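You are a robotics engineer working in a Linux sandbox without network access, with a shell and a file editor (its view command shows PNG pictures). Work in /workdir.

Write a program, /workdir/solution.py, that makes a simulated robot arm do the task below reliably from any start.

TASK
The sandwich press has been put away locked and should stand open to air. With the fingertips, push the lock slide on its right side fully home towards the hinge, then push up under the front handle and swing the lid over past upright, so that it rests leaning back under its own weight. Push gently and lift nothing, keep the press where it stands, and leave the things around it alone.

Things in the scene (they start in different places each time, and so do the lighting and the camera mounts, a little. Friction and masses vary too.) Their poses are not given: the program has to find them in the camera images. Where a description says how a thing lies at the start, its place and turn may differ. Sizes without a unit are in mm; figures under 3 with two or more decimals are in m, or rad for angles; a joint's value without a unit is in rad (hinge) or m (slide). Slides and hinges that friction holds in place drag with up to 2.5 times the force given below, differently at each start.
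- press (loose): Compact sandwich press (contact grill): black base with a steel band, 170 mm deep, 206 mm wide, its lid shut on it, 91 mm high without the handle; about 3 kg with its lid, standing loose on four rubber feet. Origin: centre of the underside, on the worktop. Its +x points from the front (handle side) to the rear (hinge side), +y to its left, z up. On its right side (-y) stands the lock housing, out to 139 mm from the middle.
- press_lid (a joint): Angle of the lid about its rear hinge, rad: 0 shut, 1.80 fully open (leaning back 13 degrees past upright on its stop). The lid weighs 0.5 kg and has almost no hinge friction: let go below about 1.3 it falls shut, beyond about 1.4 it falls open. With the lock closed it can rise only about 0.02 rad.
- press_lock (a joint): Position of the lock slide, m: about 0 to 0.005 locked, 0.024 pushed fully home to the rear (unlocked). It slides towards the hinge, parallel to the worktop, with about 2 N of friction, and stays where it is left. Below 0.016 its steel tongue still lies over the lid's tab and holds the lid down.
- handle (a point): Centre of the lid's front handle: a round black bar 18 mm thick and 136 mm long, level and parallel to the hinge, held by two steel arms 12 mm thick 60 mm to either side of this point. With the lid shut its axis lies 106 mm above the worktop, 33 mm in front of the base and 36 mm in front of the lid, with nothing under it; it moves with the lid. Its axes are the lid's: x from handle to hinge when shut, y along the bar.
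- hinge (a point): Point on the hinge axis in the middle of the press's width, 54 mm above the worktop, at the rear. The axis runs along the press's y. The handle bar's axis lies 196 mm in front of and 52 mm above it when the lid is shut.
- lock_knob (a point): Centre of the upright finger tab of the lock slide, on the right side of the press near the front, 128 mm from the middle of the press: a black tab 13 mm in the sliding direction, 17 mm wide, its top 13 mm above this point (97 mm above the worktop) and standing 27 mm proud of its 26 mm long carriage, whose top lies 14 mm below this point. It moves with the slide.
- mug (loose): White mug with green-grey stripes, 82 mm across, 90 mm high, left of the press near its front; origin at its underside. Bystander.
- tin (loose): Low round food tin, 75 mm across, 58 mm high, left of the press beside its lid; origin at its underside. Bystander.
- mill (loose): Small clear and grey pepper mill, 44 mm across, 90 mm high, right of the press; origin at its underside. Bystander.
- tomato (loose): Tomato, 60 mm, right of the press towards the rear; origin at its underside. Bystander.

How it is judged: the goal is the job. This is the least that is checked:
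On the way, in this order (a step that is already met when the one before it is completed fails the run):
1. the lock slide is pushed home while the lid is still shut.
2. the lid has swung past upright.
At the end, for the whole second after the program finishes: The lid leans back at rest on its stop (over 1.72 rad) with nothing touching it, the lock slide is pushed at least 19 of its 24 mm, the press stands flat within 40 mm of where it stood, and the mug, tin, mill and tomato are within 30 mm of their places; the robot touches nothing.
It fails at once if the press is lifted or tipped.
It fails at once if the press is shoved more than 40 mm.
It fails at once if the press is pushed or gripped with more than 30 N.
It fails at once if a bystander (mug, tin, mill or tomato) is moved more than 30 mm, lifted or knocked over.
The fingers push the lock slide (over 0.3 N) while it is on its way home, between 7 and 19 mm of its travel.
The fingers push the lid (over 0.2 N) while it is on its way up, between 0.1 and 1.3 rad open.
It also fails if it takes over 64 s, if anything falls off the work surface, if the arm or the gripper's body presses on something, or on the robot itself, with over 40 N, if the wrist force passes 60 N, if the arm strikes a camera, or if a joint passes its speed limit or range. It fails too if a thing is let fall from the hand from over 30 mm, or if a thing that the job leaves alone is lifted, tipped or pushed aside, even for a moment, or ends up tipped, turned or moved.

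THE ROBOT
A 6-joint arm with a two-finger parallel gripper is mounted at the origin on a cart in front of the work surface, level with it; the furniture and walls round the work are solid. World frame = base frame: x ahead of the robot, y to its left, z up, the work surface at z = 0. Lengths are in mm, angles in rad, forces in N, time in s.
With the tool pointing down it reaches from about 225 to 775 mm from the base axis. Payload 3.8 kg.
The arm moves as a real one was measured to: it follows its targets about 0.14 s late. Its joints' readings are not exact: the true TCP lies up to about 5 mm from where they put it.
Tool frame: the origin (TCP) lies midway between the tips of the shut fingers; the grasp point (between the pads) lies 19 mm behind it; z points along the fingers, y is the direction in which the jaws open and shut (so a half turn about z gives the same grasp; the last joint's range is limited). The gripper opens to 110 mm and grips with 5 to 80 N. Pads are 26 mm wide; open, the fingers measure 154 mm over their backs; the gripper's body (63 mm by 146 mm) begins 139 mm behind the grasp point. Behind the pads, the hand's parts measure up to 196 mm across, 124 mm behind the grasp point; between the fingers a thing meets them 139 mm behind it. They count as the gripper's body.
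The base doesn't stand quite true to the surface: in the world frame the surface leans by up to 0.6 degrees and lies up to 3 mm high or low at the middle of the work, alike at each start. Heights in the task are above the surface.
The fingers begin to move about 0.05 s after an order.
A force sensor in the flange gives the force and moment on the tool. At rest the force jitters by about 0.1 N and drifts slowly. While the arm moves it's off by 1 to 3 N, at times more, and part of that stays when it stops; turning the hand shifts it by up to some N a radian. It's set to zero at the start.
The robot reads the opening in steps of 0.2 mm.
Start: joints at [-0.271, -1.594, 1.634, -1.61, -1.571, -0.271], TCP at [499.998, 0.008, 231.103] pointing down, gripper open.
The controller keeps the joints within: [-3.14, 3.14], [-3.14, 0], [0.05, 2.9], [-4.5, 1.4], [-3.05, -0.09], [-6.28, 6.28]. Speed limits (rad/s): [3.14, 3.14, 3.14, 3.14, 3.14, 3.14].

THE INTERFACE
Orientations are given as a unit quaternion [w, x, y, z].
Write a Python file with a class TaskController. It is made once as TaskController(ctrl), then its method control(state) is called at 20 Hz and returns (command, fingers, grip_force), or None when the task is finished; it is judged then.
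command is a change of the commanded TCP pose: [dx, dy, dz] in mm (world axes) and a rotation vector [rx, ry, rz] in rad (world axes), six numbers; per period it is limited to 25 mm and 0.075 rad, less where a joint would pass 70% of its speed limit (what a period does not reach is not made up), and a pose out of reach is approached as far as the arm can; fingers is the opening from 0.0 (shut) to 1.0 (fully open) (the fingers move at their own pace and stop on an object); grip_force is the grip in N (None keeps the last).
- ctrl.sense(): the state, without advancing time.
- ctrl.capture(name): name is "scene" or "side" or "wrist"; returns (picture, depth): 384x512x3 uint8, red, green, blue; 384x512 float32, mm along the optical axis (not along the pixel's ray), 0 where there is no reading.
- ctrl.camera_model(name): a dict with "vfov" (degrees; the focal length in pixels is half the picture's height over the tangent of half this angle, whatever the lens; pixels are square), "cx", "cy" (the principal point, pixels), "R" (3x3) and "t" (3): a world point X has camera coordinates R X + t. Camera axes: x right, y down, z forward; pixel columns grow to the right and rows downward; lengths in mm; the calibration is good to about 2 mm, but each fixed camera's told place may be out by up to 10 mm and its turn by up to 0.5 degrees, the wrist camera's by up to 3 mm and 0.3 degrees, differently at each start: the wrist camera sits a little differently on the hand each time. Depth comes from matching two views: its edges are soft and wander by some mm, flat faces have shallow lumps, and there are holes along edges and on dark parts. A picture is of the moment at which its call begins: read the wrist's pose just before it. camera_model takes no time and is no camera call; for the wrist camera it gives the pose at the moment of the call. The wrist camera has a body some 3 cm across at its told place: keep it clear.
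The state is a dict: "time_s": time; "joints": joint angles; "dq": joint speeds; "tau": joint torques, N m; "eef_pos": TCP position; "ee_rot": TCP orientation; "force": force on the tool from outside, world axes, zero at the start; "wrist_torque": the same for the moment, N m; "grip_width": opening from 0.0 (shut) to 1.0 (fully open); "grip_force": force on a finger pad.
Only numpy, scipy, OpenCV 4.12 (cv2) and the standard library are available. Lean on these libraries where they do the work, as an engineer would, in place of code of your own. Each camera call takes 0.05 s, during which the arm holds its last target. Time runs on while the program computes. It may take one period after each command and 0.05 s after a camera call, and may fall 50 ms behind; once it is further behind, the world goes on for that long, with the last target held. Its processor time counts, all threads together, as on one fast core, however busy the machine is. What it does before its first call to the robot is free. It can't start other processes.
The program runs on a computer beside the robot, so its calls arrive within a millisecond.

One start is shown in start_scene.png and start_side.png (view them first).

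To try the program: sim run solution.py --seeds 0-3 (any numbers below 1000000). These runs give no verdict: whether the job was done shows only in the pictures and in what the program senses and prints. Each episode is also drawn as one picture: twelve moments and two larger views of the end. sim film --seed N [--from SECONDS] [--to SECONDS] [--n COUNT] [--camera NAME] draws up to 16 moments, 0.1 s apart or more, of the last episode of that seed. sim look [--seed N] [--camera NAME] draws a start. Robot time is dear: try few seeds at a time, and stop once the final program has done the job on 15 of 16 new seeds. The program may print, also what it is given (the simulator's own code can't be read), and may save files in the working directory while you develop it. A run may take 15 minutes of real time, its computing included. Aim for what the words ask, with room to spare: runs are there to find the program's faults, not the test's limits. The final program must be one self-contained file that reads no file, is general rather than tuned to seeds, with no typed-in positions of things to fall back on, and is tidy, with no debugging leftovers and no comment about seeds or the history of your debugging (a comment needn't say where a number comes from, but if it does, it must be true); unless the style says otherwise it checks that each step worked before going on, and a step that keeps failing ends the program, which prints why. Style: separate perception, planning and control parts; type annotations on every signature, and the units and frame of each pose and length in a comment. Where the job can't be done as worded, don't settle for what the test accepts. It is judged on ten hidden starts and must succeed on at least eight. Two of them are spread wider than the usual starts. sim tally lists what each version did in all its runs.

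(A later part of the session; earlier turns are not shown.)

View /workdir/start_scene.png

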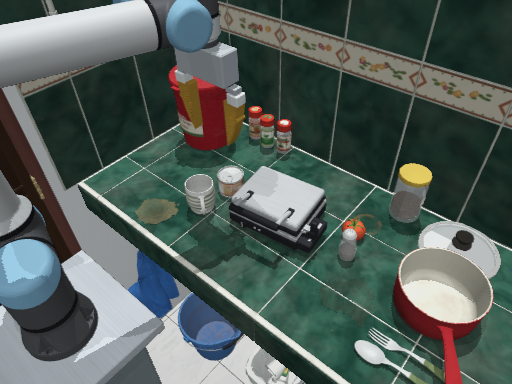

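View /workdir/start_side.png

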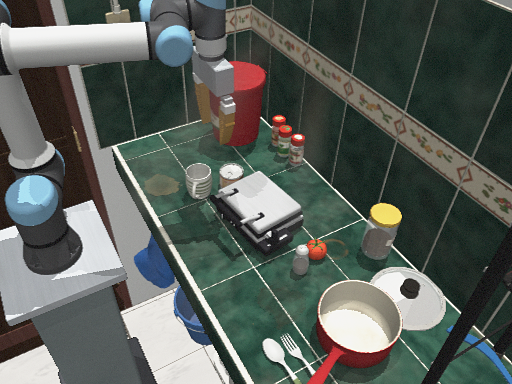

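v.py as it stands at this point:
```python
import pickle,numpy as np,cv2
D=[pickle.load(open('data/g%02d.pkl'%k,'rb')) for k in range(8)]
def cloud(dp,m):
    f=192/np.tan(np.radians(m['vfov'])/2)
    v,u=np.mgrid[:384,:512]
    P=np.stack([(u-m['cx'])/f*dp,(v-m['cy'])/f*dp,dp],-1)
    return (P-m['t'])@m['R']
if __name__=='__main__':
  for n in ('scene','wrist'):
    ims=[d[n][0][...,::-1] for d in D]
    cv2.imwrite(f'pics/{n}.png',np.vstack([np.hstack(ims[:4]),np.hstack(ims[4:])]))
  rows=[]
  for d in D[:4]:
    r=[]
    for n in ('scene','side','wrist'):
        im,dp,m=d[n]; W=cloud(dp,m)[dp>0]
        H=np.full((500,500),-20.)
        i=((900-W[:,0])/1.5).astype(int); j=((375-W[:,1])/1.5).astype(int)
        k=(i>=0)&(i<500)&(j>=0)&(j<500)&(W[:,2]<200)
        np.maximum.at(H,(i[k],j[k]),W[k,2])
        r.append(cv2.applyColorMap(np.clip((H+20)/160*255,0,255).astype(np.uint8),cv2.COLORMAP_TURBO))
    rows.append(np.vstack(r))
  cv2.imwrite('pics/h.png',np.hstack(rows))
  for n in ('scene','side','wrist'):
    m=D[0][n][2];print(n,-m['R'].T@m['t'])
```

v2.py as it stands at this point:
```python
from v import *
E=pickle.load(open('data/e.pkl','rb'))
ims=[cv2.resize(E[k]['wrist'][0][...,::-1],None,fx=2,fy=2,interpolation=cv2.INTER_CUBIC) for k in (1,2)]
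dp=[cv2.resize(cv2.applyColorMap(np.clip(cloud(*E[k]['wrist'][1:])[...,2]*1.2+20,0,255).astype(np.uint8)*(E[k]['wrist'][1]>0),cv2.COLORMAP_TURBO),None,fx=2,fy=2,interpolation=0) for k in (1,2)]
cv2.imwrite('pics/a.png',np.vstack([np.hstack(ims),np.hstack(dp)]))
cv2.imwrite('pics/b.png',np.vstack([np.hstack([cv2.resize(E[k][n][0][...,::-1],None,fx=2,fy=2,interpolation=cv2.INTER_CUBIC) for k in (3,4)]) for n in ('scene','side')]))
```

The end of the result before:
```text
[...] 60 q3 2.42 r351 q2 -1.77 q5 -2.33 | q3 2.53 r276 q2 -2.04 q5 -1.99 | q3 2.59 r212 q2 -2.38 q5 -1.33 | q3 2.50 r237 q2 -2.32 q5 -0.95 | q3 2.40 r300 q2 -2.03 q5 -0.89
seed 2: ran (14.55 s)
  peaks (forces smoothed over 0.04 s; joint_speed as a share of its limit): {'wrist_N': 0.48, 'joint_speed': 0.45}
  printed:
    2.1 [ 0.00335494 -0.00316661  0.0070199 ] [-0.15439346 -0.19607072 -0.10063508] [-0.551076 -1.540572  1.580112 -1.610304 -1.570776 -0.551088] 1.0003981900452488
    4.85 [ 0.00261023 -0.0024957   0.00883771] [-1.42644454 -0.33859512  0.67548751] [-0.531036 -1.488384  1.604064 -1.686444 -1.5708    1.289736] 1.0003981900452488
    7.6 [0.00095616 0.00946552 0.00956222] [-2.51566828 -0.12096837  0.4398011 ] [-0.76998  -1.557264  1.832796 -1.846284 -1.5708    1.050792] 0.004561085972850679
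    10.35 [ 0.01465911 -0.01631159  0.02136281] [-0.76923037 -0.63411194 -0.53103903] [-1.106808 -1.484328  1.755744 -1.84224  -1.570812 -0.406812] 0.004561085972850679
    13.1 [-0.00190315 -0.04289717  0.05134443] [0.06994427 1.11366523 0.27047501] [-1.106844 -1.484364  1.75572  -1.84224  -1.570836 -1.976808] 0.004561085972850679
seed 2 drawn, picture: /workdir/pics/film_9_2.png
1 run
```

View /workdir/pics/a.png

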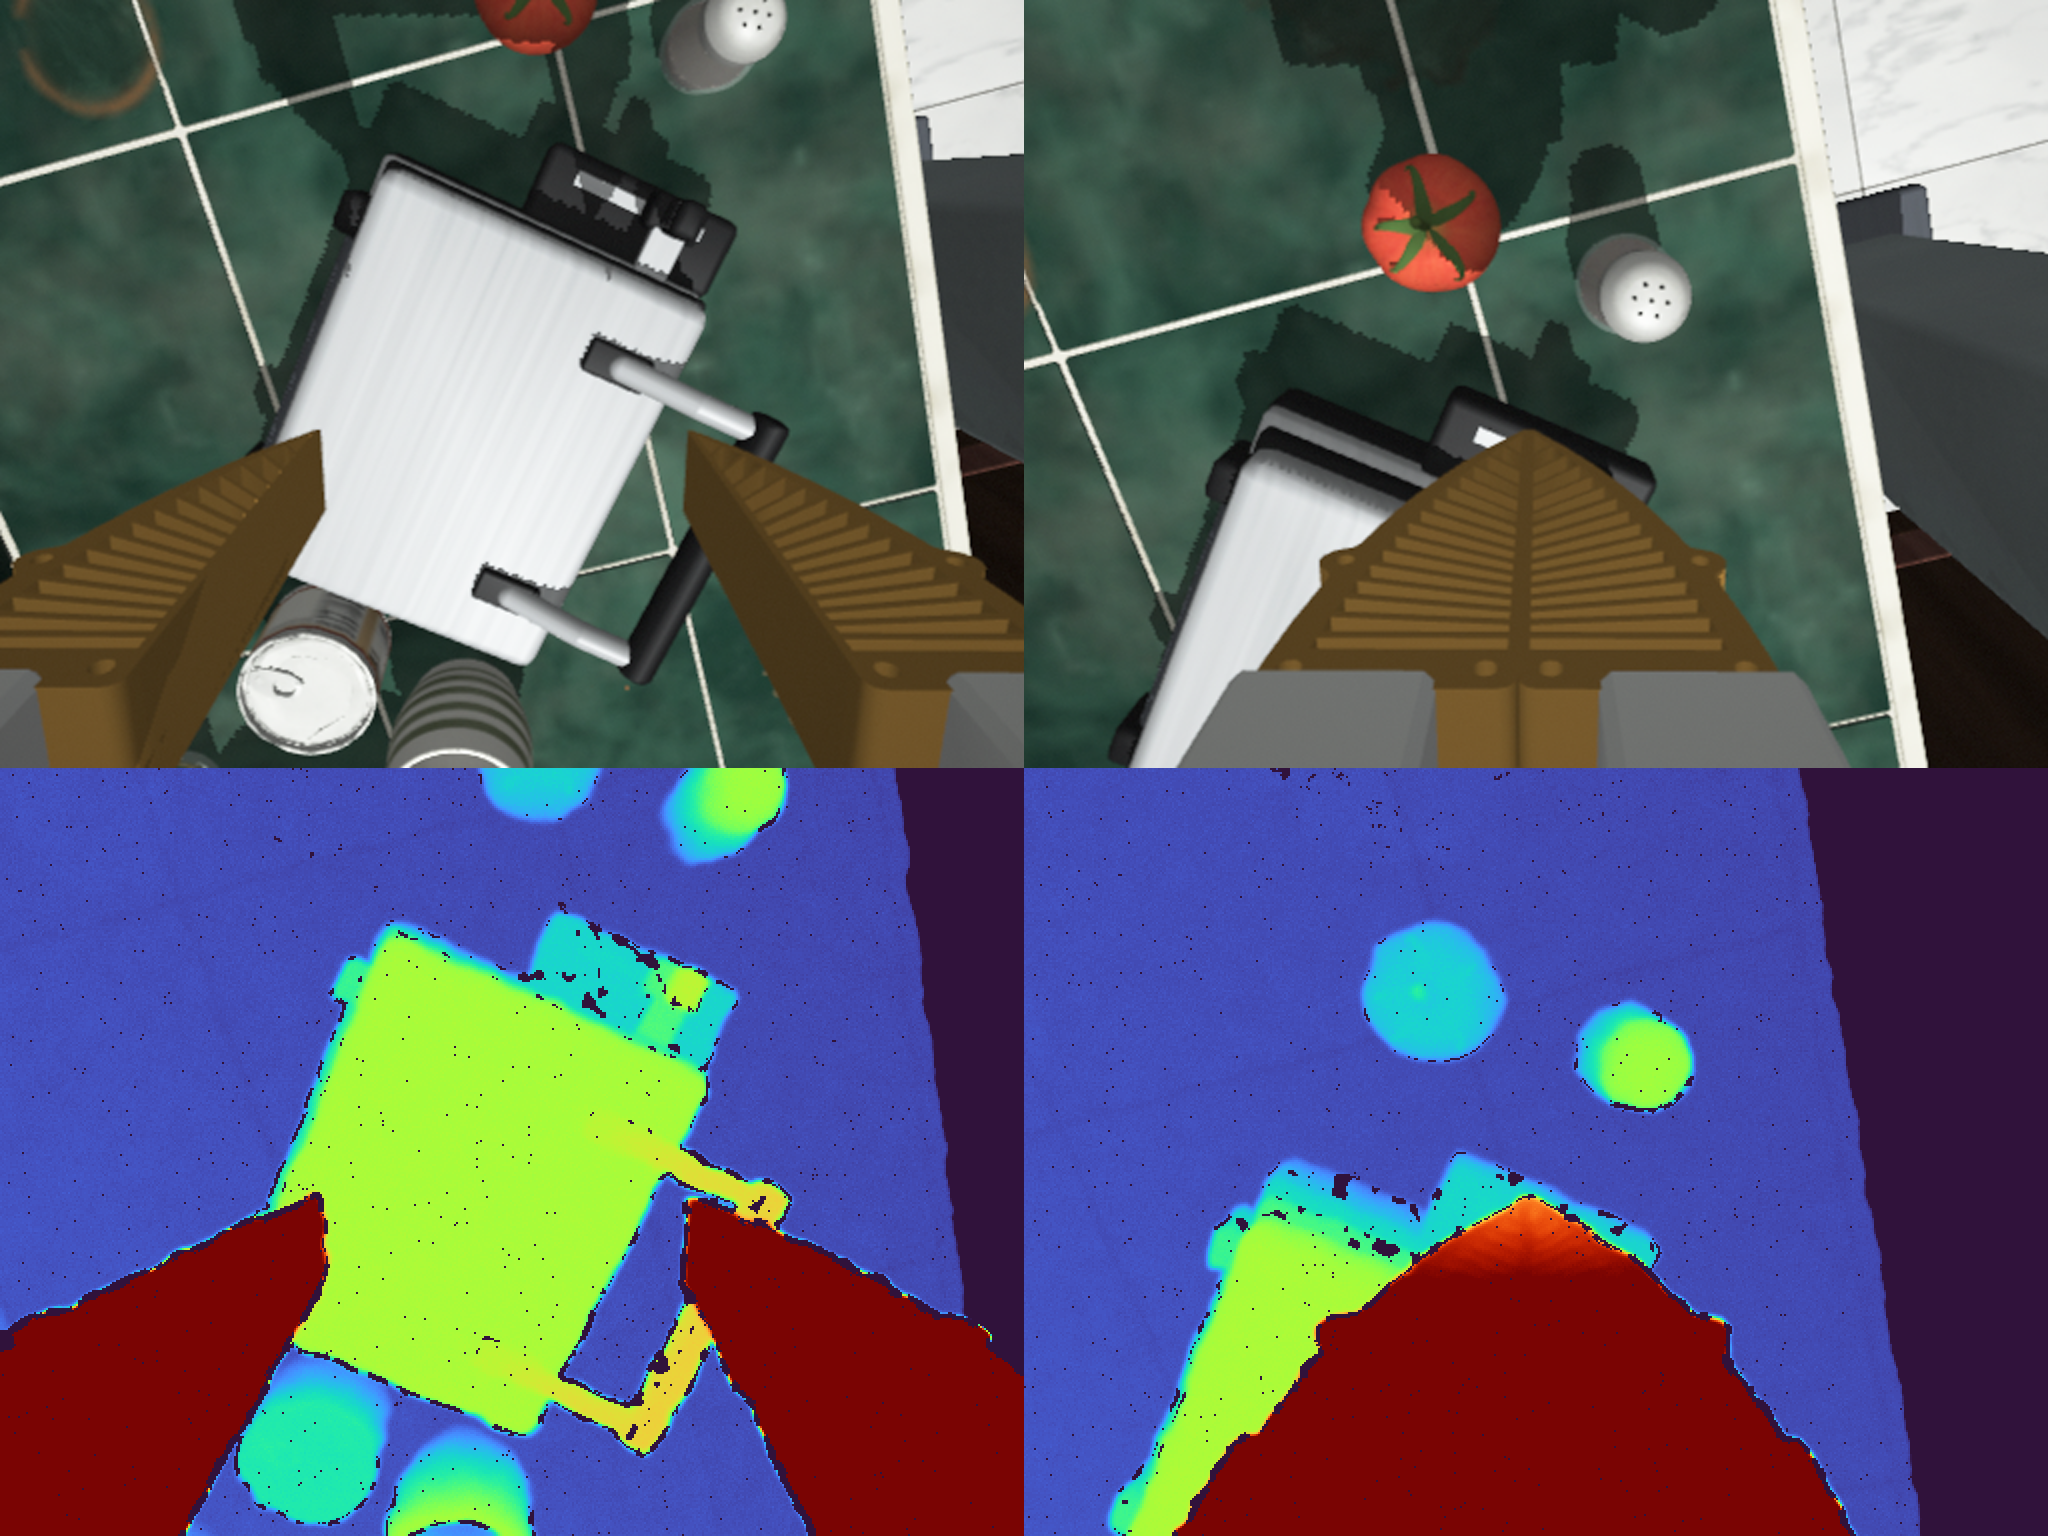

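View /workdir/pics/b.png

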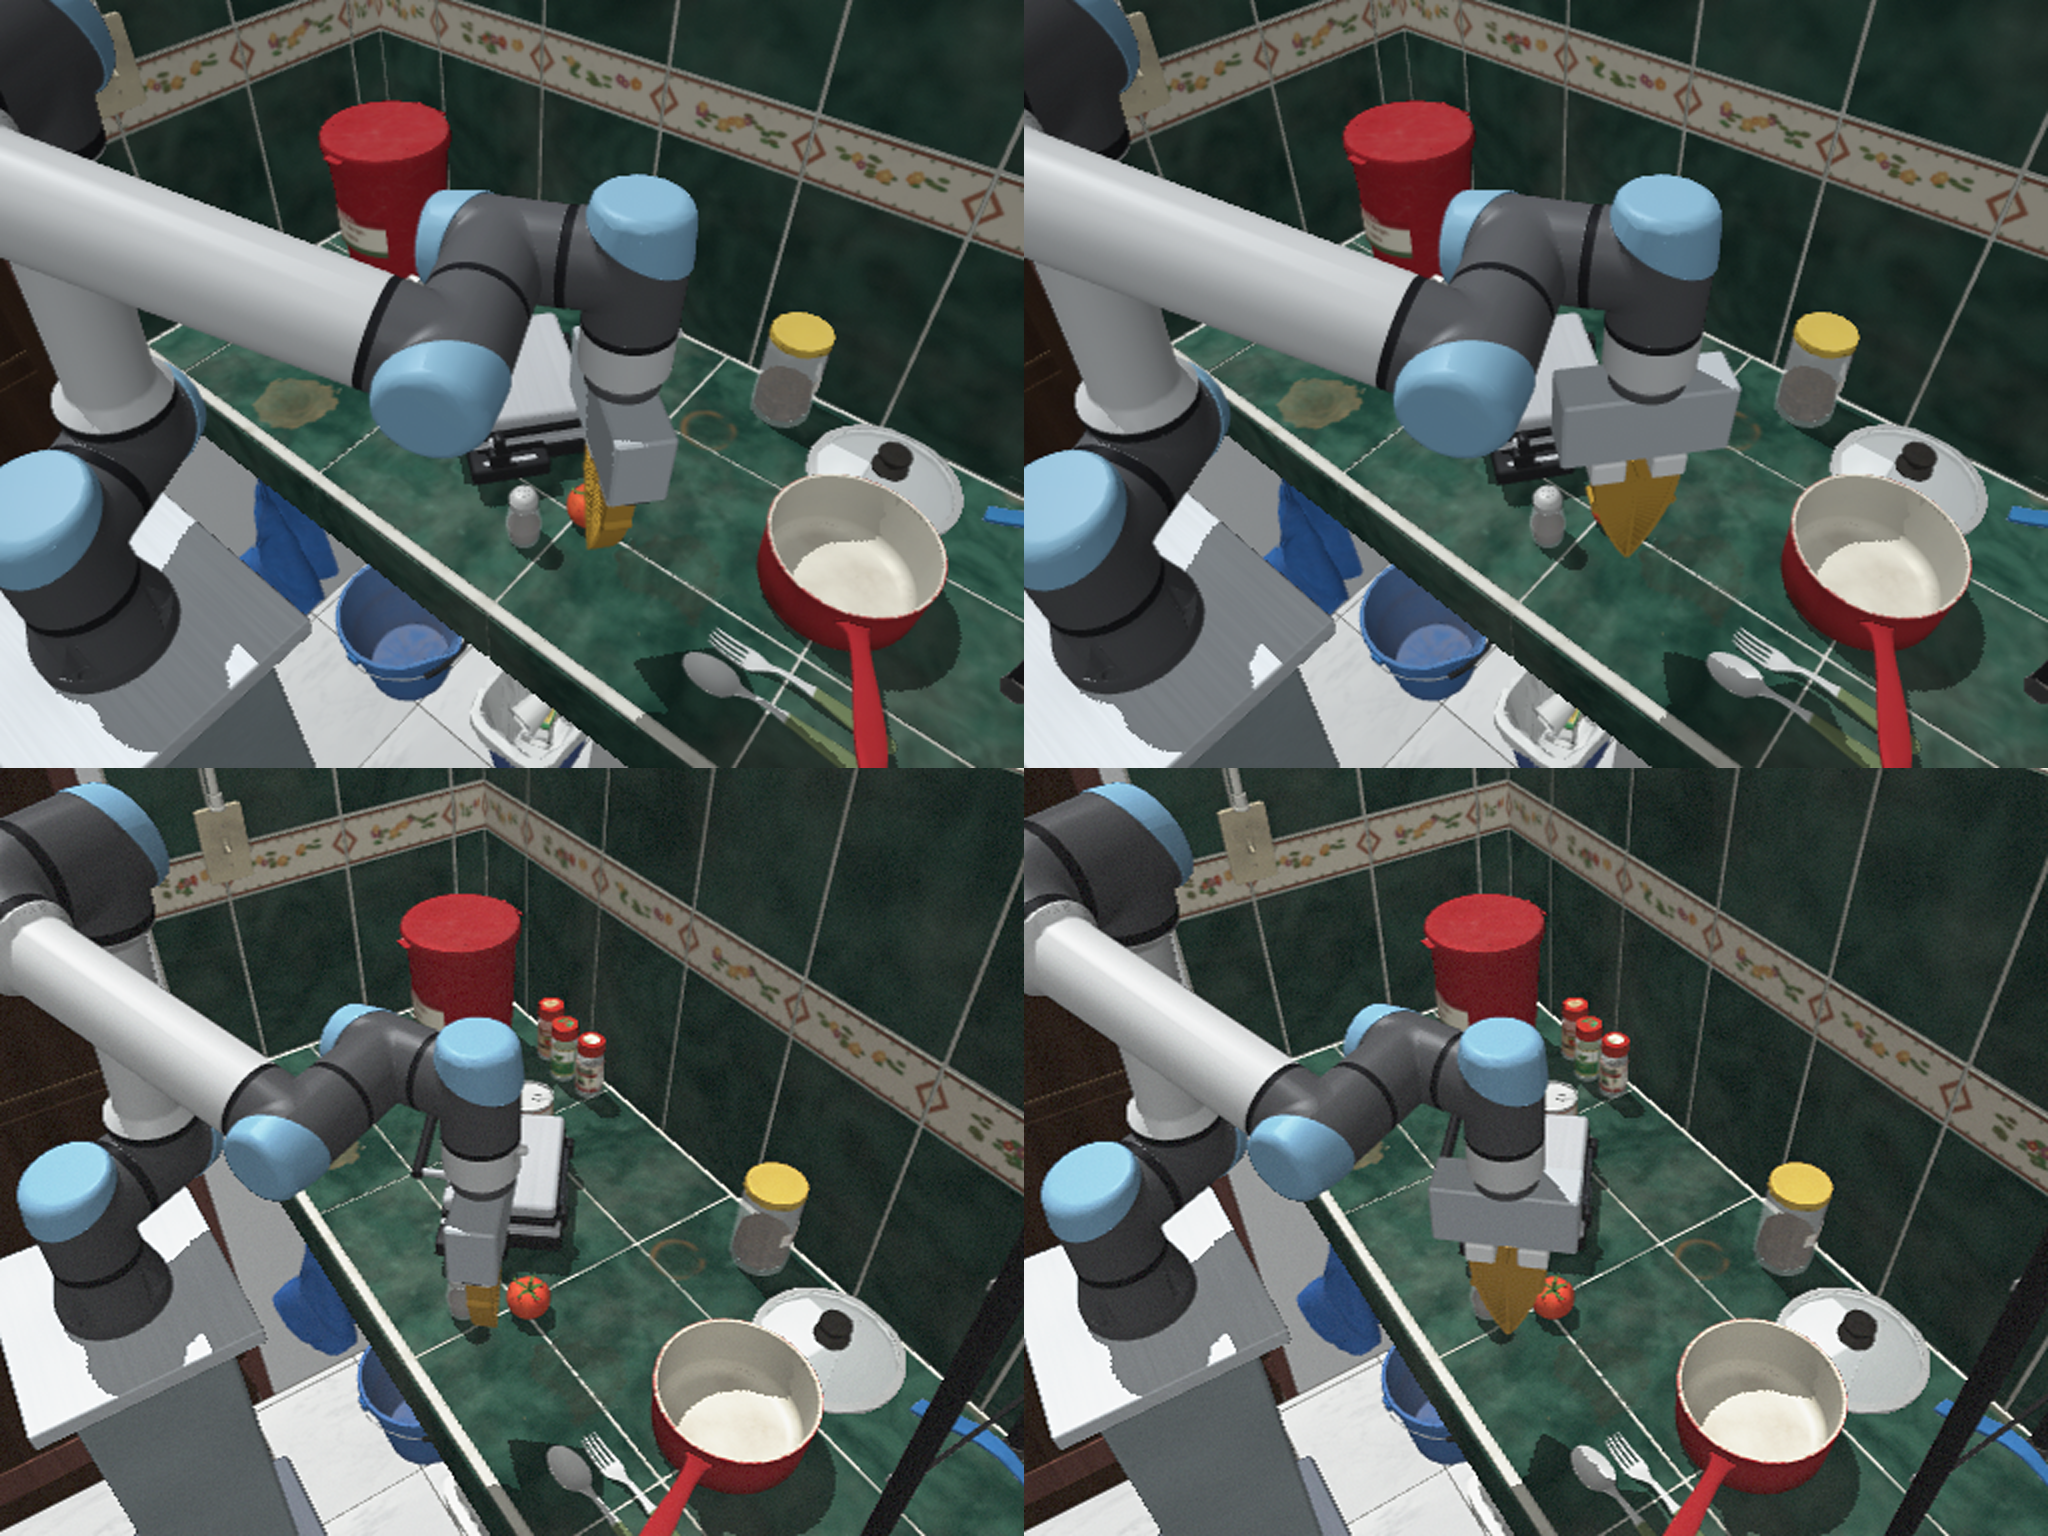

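```bash
cd /workdir; cat > v3.py <<'E'
from v import *
from scipy.spatial.transform import Rotation as Ro
np.set_printoptions(precision=1,suppress=True,linewidth=150)
E=pickle.load(open('data/e.pkl','rb'))
for k in (1,2):
    d=E[k]; st=d['state']; R=Ro.from_quat(st['ee_rot'],scalar_first=True).as_matrix()
    W=cloud(*d['wrist'][1:])[d['wrist'][1]>0]; T=(W-st['eef_pos'])@R
    m=d['wrist'][2]; print('cam in tool',(-m['R'].T@m['t']-st['eef_pos'])@R)
    for z in range(4,-100,-6):
        q=T[(abs(T[:,2]-z)<1.5)&(abs(T[:,0])<30)]
        if len(q)>3: print(z,len(q),np.percentile(q[:,0],[2,50,98]),np.percentile(q[:,1],[1,99]), np.percentile(abs(q[:,1]),1))
d=E[1]; W=cloud(*d['wrist'][1:]); ok=d['wrist'][1]>0
t=W[ok&(abs(W[...,2])<10)]; c=np.linalg.lstsq(np.c_[t[:,:2],np.ones(len(t))],t[:,2],rcond=None)[0]; print(c*1000,np.std(t[:,2]-t[:,:2]@c[:2]-c[2]))
W[...,2]-=W[...,:2]@c[:2]+c[2]
mk=(ok&(abs(W[...,2]-91)<3)).astype(np.uint8)
n,l,s,_=cv2.connectedComponentsWithStats(mk); P=W[l==1+np.argmax(s[1:,4])]
r=cv2.minAreaRect(P[:,:2].astype(np.float32)); print(r,np.median(P[:,2]))
a=np.radians(r[2]-90); Q=(W[ok]-[*r[0],0])@Ro.from_euler('z',a).as_matrix(); col=d['wrist'][0][ok]
k=Q[:,2]<130; Q=Q[k]; col=col[k]
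def dr(i,j,o):
    im=np.zeros((1000,1000,3),np.uint8)
    for q,cc in zip(Q,cv2.applyColorMap(np.clip(Q[:,2]*2,0,255).astype(np.uint8),cv2.COLORMAP_TURBO)[:,0]):
        if o(q): cv2.circle(im,(int(500+3*q[i]),int(500-3*q[j])),1,tuple(map(int,cc)),-1)
    for g in range(-160,161,20):
        cv2.line(im,(500+3*g,0),(500+3*g,999),(90,90,90));cv2.line(im,(0,500+3*g),(999,500+3*g),(90,90,90))
        cv2.putText(im,str(g),(500+3*g,15),0,.4,(255,255,255));cv2.putText(im,str(g),(0,500-3*g),0,.4,(255,255,255))
    return im
cv2.imwrite('pics/a.png',np.hstack([dr(0,1,lambda q:1),dr(0,2,lambda q:-140<q[1]<-108 or abs(q[1])<50)]))
E
python3 v3.py
```

View /workdir/pics/a.png

```text
cam in tool [ -81.9   -2.2 -221.5]
4 23 [-7.3  5.3 24. ] [-73.1 130.4] 56.783404044117475
-2 46 [-8.9 -0.5 18.6] [-76.9  84.9] 55.327663758797755
-8 108 [-10.8  -2.9  20.9] [-80.8  98.7] 54.4147504208833
-14 165 [-10.2  -3.9  25.3] [-71.6  74.3] 54.30846918308875
-20 195 [-9.9 -5.9 20.7] [-89.3  75.3] 54.22499404567076
-26 262 [-10.2  -7.1  17.4] [-77.6  89.7] 54.20497181504991
-32 335 [-10.8  -7.5  17.4] [-92.3  82.4] 54.14143765498832
-38 347 [-10.4  -7.1  15.4] [-77.8  86.2] 53.791347879899654
-44 374 [-10.6  -7.5  14.4] [-84.6  88.6] 53.82862968231779
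-50 407 [-10.5  -7.9  14.7] [-96.7  87.9] 53.77543055405738
-56 515 [-10.5  -8.4  13. ] [-95.3  87.9] 53.856794266372596
-62 608 [-10.6  -8.8  15.1] [-87.9  90. ] 54.00975990012447
-68 670 [-10.5  -9.   13.1] [-85.7  95.2] 53.999032815014914
-74 786 [-10.7  -9.2  12.6] [-92.7  88.3] 53.92821599729562
-80 954 [-11.   -9.4  12.4] [-93.9  93.3] 54.23627289011607
-86 1050 [-10.9  -9.7  12.9] [-92.1  92.3] 54.260903252533375
-92 1209 [-11.   -9.7  12.9] [-89.6  89.2] 53.93557212806732
-98 1307 [-10.9  -9.6  12.7] [-89.2  88.1] 53.82040451311399
cam in tool [ -81.9   -2.2 -221.5]
4 15 [-7.5 -3.2 23. ] [-21.4  52.9] 2.4985867414715006
-2 17 [-10.3  -7.4   6.4] [-28.3  15.4] 0.16004745179771926
-8 60 [-11.2  -9.6   2.6] [-16.7  39.5] 0.006776569094636044
-14 66 [-11.2  -9.4  18.2] [-35.7  44.3] 0.03785437912317215
-20 101 [-10.6  -8.8   0.4] [-26.8  28. ] 0.43241354799392234
-26 116 [-10.7  -9.    1.2] [-33.8  28.5] 0.20531813417992836
-32 161 [-10.7  -9.3  -5.3] [-18.9  26.8] 0.22575801930244557
-38 154 [-10.8  -9.4   1.4] [-45.4  32.1] 0.25697664114450175
-44 232 [-10.8  -9.6  -3.7] [-28.4  31.6] 0.1646169235543901
-50 260 [-10.9  -9.6   3.5] [-47.   28.6] 0.26143040049511695
-56 312 [-11.1  -9.7  -5.9] [-46.1  27.9] 0.4547231622726219
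-62 405 [-10.8  -9.8  -3.1] [-36.2  36. ] 0.39596109141280467
-68 468 [-10.8  -9.8  -6. ] [-39.1  33.7] 0.30385794351378753
-74 554 [-11.   -9.9  -5.3] [-41.   41.2] 0.2212392883436301
-80 661 [-10.9 -10.   -8.6] [-38.6  38.6] 0.525327821457875
-86 813 [-11.2  -9.8  -7.6] [-38.   38.9] 0.4059270943970348
-92 826 [-10.9  -9.8  -8.3] [-36.   37.8] 0.41108267756914496
-98 991 [-10.9  -9.9  -7.9] [-37.5  38. ] 0.5046397139530303
[    6.5     4.4 -1809.3] 1.208605766123322
((546.0999755859375, -127.57212829589844), (191.91940307617188, 150.84820556640625), 51.012359619140625) 91.07588175575135
```

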